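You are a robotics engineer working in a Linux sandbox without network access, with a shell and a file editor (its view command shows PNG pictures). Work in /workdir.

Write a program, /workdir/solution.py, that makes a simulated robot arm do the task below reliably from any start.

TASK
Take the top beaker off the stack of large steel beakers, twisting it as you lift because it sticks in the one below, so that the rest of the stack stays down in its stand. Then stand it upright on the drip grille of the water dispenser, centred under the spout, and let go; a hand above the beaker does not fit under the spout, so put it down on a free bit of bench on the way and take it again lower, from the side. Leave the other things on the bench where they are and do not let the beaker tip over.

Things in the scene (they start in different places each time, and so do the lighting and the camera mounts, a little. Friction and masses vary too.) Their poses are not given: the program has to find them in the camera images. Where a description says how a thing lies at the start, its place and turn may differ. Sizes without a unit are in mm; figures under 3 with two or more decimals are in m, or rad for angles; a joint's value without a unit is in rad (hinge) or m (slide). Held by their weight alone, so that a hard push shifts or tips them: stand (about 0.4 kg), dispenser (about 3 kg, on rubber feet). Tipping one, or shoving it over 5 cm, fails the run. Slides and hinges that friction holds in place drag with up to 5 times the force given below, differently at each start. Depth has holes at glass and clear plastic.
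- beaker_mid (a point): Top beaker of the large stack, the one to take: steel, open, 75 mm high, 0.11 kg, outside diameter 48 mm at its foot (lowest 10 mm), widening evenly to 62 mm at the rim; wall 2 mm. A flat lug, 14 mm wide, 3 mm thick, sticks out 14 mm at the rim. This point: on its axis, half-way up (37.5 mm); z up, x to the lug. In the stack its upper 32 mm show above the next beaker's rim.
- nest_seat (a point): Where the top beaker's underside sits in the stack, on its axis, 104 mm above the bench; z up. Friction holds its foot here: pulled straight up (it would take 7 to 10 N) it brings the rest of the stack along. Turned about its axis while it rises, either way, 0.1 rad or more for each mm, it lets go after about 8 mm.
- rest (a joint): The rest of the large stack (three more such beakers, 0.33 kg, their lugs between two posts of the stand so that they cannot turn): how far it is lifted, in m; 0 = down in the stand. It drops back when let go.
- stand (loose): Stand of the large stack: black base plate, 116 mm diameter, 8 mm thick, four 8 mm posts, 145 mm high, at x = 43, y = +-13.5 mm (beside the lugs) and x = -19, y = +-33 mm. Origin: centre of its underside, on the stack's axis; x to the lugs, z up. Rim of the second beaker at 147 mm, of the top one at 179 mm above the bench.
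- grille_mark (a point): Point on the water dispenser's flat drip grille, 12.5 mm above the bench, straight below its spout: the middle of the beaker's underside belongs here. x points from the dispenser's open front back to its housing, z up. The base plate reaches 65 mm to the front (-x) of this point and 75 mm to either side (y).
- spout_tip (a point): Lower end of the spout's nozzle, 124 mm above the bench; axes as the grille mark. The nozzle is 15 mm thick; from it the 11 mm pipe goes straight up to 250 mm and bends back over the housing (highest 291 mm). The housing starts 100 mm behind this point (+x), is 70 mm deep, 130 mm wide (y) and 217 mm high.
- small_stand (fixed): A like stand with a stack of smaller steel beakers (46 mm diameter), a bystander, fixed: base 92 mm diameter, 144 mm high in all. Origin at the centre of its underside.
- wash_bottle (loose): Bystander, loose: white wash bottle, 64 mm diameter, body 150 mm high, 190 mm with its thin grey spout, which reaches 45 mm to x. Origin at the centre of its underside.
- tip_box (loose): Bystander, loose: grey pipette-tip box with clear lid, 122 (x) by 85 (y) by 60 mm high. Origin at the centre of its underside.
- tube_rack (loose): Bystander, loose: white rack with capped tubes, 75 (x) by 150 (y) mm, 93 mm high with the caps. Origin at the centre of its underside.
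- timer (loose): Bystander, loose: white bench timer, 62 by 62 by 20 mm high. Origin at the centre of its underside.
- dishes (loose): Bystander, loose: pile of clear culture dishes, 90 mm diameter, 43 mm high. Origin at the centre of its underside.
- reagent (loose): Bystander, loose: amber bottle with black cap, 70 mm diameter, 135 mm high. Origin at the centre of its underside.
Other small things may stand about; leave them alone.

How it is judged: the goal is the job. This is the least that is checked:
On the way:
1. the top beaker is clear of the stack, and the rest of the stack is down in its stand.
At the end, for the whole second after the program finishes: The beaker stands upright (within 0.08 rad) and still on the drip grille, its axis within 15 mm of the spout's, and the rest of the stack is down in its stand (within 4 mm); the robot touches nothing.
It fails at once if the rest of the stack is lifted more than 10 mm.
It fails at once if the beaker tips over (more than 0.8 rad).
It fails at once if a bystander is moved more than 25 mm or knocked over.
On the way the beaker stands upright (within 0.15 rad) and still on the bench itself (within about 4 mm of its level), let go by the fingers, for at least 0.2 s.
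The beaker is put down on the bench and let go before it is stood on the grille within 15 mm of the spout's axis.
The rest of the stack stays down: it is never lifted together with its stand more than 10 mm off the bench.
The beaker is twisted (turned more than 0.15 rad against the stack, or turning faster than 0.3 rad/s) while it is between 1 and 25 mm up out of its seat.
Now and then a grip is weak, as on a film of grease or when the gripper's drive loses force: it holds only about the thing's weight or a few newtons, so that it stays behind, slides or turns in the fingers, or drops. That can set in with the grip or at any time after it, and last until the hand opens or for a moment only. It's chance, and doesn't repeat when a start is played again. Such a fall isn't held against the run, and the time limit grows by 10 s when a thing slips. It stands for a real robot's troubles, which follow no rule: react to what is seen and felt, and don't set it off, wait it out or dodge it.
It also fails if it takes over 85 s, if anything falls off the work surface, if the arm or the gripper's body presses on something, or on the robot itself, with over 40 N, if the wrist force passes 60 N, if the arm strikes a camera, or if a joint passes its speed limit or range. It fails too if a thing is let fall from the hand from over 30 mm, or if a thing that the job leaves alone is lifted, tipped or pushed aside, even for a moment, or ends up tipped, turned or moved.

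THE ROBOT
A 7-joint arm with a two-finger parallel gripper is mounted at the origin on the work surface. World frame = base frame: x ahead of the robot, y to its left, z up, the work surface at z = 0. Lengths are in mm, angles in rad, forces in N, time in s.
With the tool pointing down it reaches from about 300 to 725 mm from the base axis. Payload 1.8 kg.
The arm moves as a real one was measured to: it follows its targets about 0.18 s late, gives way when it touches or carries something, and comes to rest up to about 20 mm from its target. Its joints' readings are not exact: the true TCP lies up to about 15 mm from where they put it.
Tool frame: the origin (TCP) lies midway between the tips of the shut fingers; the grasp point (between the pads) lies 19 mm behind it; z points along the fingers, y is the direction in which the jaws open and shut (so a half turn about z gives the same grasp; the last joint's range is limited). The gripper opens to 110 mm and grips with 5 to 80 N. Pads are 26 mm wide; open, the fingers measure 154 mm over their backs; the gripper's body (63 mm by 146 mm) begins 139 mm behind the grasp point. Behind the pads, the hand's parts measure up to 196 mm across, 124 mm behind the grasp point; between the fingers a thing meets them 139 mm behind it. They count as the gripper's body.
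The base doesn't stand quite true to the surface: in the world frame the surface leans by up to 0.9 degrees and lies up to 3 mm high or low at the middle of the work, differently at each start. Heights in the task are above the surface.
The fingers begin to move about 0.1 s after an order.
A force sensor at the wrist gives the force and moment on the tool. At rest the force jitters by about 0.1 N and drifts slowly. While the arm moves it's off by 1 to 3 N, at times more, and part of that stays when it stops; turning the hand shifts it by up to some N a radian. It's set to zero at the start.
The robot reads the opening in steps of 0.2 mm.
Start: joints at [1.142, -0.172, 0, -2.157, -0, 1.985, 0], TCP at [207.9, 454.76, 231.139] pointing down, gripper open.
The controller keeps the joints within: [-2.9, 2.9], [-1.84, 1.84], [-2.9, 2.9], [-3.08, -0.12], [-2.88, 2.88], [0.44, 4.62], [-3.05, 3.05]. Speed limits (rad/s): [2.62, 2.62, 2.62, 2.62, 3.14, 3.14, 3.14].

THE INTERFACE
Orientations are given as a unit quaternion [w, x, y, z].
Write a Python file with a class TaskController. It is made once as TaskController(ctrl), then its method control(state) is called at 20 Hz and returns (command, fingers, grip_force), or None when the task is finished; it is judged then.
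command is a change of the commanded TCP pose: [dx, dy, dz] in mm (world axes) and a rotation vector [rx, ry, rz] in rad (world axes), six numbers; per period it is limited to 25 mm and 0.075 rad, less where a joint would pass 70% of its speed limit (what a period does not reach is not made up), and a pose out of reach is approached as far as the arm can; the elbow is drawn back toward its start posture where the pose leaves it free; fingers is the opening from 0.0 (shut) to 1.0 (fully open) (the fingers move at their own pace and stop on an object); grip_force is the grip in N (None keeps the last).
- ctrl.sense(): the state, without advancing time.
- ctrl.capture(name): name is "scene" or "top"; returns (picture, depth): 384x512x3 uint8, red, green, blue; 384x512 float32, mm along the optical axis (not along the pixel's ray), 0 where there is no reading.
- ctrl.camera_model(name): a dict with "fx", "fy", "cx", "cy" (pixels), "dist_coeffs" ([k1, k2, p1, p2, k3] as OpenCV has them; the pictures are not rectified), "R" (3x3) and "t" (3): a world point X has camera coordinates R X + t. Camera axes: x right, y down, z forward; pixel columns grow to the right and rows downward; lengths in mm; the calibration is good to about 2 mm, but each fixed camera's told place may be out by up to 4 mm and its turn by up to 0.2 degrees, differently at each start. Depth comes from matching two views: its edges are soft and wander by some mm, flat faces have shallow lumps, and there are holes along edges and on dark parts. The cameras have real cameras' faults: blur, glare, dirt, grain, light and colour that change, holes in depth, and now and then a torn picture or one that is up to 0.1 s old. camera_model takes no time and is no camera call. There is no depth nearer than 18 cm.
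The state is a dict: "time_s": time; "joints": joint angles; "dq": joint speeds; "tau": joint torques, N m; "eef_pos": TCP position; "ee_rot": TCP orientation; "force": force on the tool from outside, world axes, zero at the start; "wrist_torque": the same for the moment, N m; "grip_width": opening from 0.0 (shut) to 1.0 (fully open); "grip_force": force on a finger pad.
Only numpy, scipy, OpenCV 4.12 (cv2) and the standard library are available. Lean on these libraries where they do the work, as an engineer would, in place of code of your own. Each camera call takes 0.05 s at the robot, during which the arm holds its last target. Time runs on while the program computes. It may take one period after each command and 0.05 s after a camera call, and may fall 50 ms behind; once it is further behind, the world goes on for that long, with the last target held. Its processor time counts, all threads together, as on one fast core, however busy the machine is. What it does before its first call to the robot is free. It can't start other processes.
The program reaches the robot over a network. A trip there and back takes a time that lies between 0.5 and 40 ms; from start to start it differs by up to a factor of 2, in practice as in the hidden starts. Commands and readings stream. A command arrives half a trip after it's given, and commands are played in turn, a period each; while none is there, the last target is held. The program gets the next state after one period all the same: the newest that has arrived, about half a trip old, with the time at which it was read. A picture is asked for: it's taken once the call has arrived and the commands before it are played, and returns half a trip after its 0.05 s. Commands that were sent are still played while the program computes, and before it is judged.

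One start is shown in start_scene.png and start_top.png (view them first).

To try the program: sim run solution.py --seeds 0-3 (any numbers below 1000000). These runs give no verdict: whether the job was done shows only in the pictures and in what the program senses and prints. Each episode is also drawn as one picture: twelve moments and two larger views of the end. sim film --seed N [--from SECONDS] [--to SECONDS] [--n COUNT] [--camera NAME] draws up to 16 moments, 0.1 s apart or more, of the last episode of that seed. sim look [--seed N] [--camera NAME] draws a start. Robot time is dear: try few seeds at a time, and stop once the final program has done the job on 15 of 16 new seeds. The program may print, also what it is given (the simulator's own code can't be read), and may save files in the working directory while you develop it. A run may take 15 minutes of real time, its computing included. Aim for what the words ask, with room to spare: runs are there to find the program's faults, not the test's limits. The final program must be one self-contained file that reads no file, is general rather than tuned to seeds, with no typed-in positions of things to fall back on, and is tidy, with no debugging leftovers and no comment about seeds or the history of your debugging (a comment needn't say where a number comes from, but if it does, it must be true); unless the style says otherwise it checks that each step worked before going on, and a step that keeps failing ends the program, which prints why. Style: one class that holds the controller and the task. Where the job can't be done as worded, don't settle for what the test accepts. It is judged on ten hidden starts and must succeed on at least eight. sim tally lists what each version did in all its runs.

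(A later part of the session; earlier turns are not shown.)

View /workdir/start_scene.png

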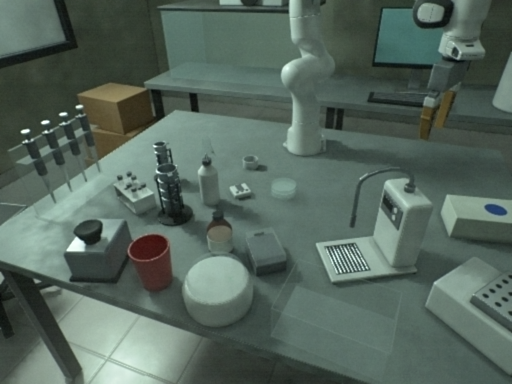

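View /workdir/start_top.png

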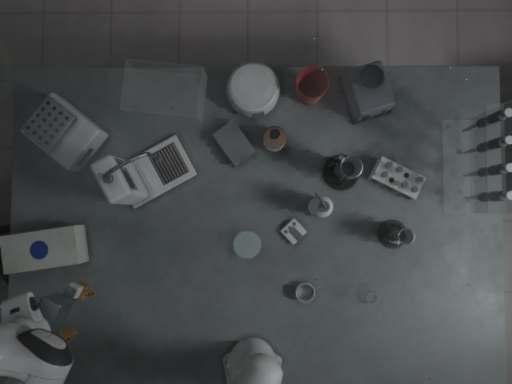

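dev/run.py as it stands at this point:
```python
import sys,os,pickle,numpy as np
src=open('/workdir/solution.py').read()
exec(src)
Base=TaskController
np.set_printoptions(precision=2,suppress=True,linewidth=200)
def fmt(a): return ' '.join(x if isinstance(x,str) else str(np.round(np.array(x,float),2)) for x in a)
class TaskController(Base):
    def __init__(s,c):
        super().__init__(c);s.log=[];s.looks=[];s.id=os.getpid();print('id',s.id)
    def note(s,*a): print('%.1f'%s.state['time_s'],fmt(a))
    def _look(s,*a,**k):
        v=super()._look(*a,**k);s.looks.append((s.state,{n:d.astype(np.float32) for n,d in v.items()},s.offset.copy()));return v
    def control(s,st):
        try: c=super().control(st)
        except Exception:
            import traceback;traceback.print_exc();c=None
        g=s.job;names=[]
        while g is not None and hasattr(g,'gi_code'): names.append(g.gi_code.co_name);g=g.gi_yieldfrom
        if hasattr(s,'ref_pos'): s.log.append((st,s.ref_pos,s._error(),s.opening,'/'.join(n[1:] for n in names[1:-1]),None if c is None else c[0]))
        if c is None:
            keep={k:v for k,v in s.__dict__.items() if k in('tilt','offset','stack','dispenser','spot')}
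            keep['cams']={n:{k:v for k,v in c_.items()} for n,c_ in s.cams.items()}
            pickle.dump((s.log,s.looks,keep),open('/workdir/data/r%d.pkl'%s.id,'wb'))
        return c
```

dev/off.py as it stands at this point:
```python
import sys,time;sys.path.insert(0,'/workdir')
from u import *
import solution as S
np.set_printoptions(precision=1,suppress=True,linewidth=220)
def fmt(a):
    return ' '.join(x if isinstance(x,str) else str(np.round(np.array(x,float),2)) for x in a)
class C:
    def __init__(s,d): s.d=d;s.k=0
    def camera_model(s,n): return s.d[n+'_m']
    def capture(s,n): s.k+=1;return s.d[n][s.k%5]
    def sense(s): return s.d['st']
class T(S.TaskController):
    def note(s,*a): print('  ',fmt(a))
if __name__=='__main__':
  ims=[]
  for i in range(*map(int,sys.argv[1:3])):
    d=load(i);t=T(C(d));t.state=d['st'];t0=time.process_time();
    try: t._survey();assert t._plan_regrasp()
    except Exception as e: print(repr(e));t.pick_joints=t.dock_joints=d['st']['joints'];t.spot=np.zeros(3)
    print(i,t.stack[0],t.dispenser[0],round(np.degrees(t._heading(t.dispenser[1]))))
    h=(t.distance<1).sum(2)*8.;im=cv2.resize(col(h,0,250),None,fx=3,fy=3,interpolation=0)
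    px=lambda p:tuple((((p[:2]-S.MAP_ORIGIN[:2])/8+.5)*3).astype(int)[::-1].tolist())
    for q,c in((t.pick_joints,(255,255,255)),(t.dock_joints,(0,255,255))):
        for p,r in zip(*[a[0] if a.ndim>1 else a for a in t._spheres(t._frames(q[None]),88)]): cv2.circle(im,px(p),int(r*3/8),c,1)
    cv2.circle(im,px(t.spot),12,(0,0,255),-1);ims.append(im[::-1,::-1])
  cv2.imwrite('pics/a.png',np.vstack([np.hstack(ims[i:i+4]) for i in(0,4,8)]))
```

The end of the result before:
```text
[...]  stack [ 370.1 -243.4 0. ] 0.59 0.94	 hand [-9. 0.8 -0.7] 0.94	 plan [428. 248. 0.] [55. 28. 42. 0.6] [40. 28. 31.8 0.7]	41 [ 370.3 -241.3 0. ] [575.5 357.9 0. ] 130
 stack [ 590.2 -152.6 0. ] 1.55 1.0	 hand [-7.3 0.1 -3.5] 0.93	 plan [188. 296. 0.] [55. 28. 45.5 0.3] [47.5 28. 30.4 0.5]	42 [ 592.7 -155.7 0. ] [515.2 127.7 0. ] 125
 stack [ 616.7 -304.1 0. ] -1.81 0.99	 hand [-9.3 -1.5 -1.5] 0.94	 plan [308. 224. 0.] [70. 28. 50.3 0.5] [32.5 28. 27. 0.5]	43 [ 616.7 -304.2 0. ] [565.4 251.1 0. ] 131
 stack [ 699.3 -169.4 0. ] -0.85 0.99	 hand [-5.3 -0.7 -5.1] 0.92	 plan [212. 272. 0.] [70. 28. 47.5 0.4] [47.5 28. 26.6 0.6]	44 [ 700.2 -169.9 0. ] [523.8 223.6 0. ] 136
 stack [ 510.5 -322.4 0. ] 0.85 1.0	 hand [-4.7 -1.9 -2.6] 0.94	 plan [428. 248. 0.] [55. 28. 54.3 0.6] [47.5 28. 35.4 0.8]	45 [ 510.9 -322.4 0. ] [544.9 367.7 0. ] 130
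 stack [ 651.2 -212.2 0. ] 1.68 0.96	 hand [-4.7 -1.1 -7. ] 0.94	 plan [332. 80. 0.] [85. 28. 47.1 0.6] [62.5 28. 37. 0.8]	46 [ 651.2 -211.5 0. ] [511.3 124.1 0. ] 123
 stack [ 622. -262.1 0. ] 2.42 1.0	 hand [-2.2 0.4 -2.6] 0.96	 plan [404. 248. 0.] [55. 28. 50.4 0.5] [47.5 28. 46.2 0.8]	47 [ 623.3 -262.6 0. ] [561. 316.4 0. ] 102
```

```bash
cd /workdir; sed -i 's/for i in range(\*map(int,sys.argv\[1:3\]))/for i in (range(*map(int,sys.argv[1:3])) if len(sys.argv)==3 else map(int,sys.argv[1:]))/; s/for i in(0,4,8)/for i in range(0,min(len(ims),12),4)/' dev/off.py; sed -i 's/    h=(t.distance<1).sum(2)\*8.;/    h=(t.distance<1).sum(2)*8.+(t.free>80)*20+(t.free==0)*10;/' dev/off.py; export OMP_NUM_THREADS=1 OPENBLAS_NUM_THREADS=1; python3 dev/off.py 4 10 21 31 34 38 42 46 >/dev/null; sim run dev/run.py --seeds 1-4
```

View /workdir/pics/a.png

```text
seed 1: ran (57.01 s, 1.38 s of it while the program computed)
  peaks (forces smoothed over 0.04 s; joint_speed as a share of its limit): {'wrist_N': 3.19, 'joint_speed': 0.33}
  printed:
    id 6727
    1.3 stack [552.43 -94.85   0.  ] -0.31 0.95
    1.3 hand [-9.73  5.77 -4.48] 0.95
    1.3 plan [308. 152.   0.] [70.   28.   37.83  0.43] [47.5  28.   28.59  0.51]
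    1.3 route 1.05 31.05 325.16 4.55
    8.3 hand [5.67 6.67 1.03] 0.92
    13.6 touch 62.96 0.83 0.38
    14.0 grip 57.74 34.99
    21.3 beaker [552.06 -98.42 117.42] [-1.13  1.92  0.65] 0.0 0.95
    23.4 route 3.0 18.6 230.0 3.85
    30.0 down [308.93 152.42  52.39]
    31.9 route 3.0 31.86 130.0 4.25
    38.1 hand [ 4.53 -1.57  0.55] 0.95
    38.1 beaker [303.33 152.96   0.  ] [-4.67  0.96  0.  ] 1.57 0.98
    43.3 touch 54.0 0.28 5.37
    43.7 grip 52.51 34.6
    44.9 route 3.0 25.39 54.08 1.55
    49.0 hand [-2.44 -0.73 -0.77] 0.94
    49.0 beaker [500.69 192.57  29.88] [ 0.03 -2.1   1.22] 1.05 0.99
    52.2 down [510.53 214.66  36.19]
    55.6 beaker [503.41 198.28  12.5 ] [0.25 2.24 0.  ] 1.05 0.99
    The beaker stands on the grille, 2.3 mm from the spout's axis.
seed 2: ran (57.97 s, 1.07 s of it while the program computed)
  peaks (forces smoothed over 0.04 s; joint_speed as a share of its limit): {'wrist_N': 3.61, 'joint_speed': 0.37}
  printed:
    id 6729
    0.9 stack [ 552.07 -270.23    0.  ] -2.87 0.98
    0.9 hand [-1.93  0.63 -3.51] 0.95
    0.9 plan [356. 296.   0.] [55.   28.   51.65  0.48] [32.5  28.   44.65  0.48]
    0.9 route 21.54 51.54 223.65 4.4
    7.8 hand [7.06 6.84 0.6 ] 0.93
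    13.8 touch 68.44 0.96 0.34
    16.4 touch 59.48 0.0 3.33
    16.8 grip 57.74 34.88
    22.5 beaker [ 557.22 -265.74  121.47] [3.03 7.35 2.4 ] 0.0 0.87
    24.6 route 3.0 18.6 230.0 4.25
    31.5 down [358.55 298.53  53.76]
    33.3 route 3.0 30.7 130.0 2.9
    38.1 hand [ 1.24 -2.35  3.04] 0.96
    38.1 beaker [346.34 296.97   0.  ] [-9.66  0.97  0.  ] 1.57 0.99
    43.5 touch 54.0 -0.3 3.49
    43.9 grip 52.01 34.75
    45.2 route 21.17 51.17 54.08 1.5
    49.4 hand [-0.08 -1.03 -1.38] 0.93
    49.4 beaker [528.5  321.14  27.54] [-1.85 -2.12  0.77] -0.79 0.96
    53.2 down [540.29 342.85  35.93]
    56.7 beaker [531.44 326.58  12.5 ] [1.3  2.47 0.  ] 1.31 0.98
    The beaker stands on the grille, 2.8 mm from the spout's axis.
seed 3: ran (53.6 s, 1.58 s of it while the program computed)
  peaks (forces smoothed over 0.04 s; joint_speed as a share of its limit): {'wrist_N': 3.58, 'joint_speed': 0.36}
  printed:
    id 6732
    1.2 stack [ 620.5  -148.03    0.  ] -2.02 0.98
    1.2 hand [-4.98 -2.8  -4.4 ] 0.9
    1.2 plan [356. 344.   0.] [55.   28.   41.28  0.55] [32.5  28.   35.6   0.54]
    1.2 route 1.01 31.01 272.46 4.5
    8.3 hand [ 5.04 10.74 -1.54] 0.96
    13.4 touch 62.71 0.87 0.28
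    13.8 grip 57.74 34.9
    18.0 beaker [ 624.3  -135.99  118.62] [ 1.56 11.34  0.78] 0.0 0.96
    20.1 route 3.0 18.6 230.0 3.95
    26.6 down [358.36 346.58  55.38]
    28.4 route 3.0 29.58 130.0 2.9
    33.2 hand [ 2.36 -4.97  5.6 ] 0.96
    33.2 beaker [347.68 341.95   0.  ] [-8.32 -2.05  0.  ] 1.83 0.98
    38.5 touch 53.76 -0.23 3.22
    38.9 grip 50.02 34.77
    40.2 route 3.16 33.16 54.08 1.8
    44.9 hand [-0.6  -2.48 -2.53] 0.93
    44.9 beaker [586.25 262.65  29.76] [0.21 0.83 4.09] 1.05 0.96
    48.9 down [595.87 278.64  33.66]
    52.3 beaker [587.4  265.96  12.5 ] [0.91 2.31 0.  ] 1.05 0.99
    The beaker stands on the grille, 2.5 mm from the spout's axis.
seed 4: ran (52.76 s, 1.18 s of it while the program computed)
  peaks (forces smoothed over 0.04 s; joint_speed as a share of its limit): {'wrist_N': 3.66, 'joint_speed': 0.32}
  printed:
    id 6736
    1.1 stack [681.75 -92.57   0.  ] -2.04 0.99
    1.1 hand [-9.17 -2.4  -2.4 ] 0.94
    1.1 plan [356. 152.   0.] [85.   56.   45.75  0.46] [70.   56.   30.57  0.59]
    1.1 route 17.81 47.81 341.45 5.25
    8.7 hand [ 5.25 10.9  -2.69] 0.96
    14.8 touch 63.71 0.9 0.4
    15.2 grip 57.74 35.43
    19.9 beaker [685.21 -88.12 118.33] [1.69 2.92 0.14] 0.0 0.94
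    22.1 route 3.0 18.6 230.0 3.3
    27.9 down [357.77 153.04  53.56]
    29.7 route 3.0 29.5 130.0 1.95
    33.6 hand [ 2.3  -3.42  6.46] 0.91
    33.6 beaker [348.05 150.92   0.  ] [-7.95 -1.08  0.  ] 1.83 0.97
    38.7 touch 56.74 -0.04 6.66
    39.1 grip 55.25 34.15
    40.3 route 1.22 -7.16 47.25 1.55
    44.4 hand [-1.6  -0.35 -1.52] 0.92
    44.4 beaker [534.3  199.53  29.09] [-1.05 -2.13  0.46] 1.57 0.96
    48.1 down [538.48 216.19  29.23]
    51.5 beaker [535.18 203.49  12.5 ] [-1.65  0.61  0.  ] 1.57 0.99
    The beaker stands on the grille, 1.8 mm from the spout's axis.
seed 1 drawn, picture: /workdir/pics/film_56_1.png
seed 2 drawn, picture: /workdir/pics/film_56_2.png
seed 3 drawn, picture: /workdir/pics/film_56_3.png
seed 4 drawn, picture: /workdir/pics/film_56_4.png
4 run
```

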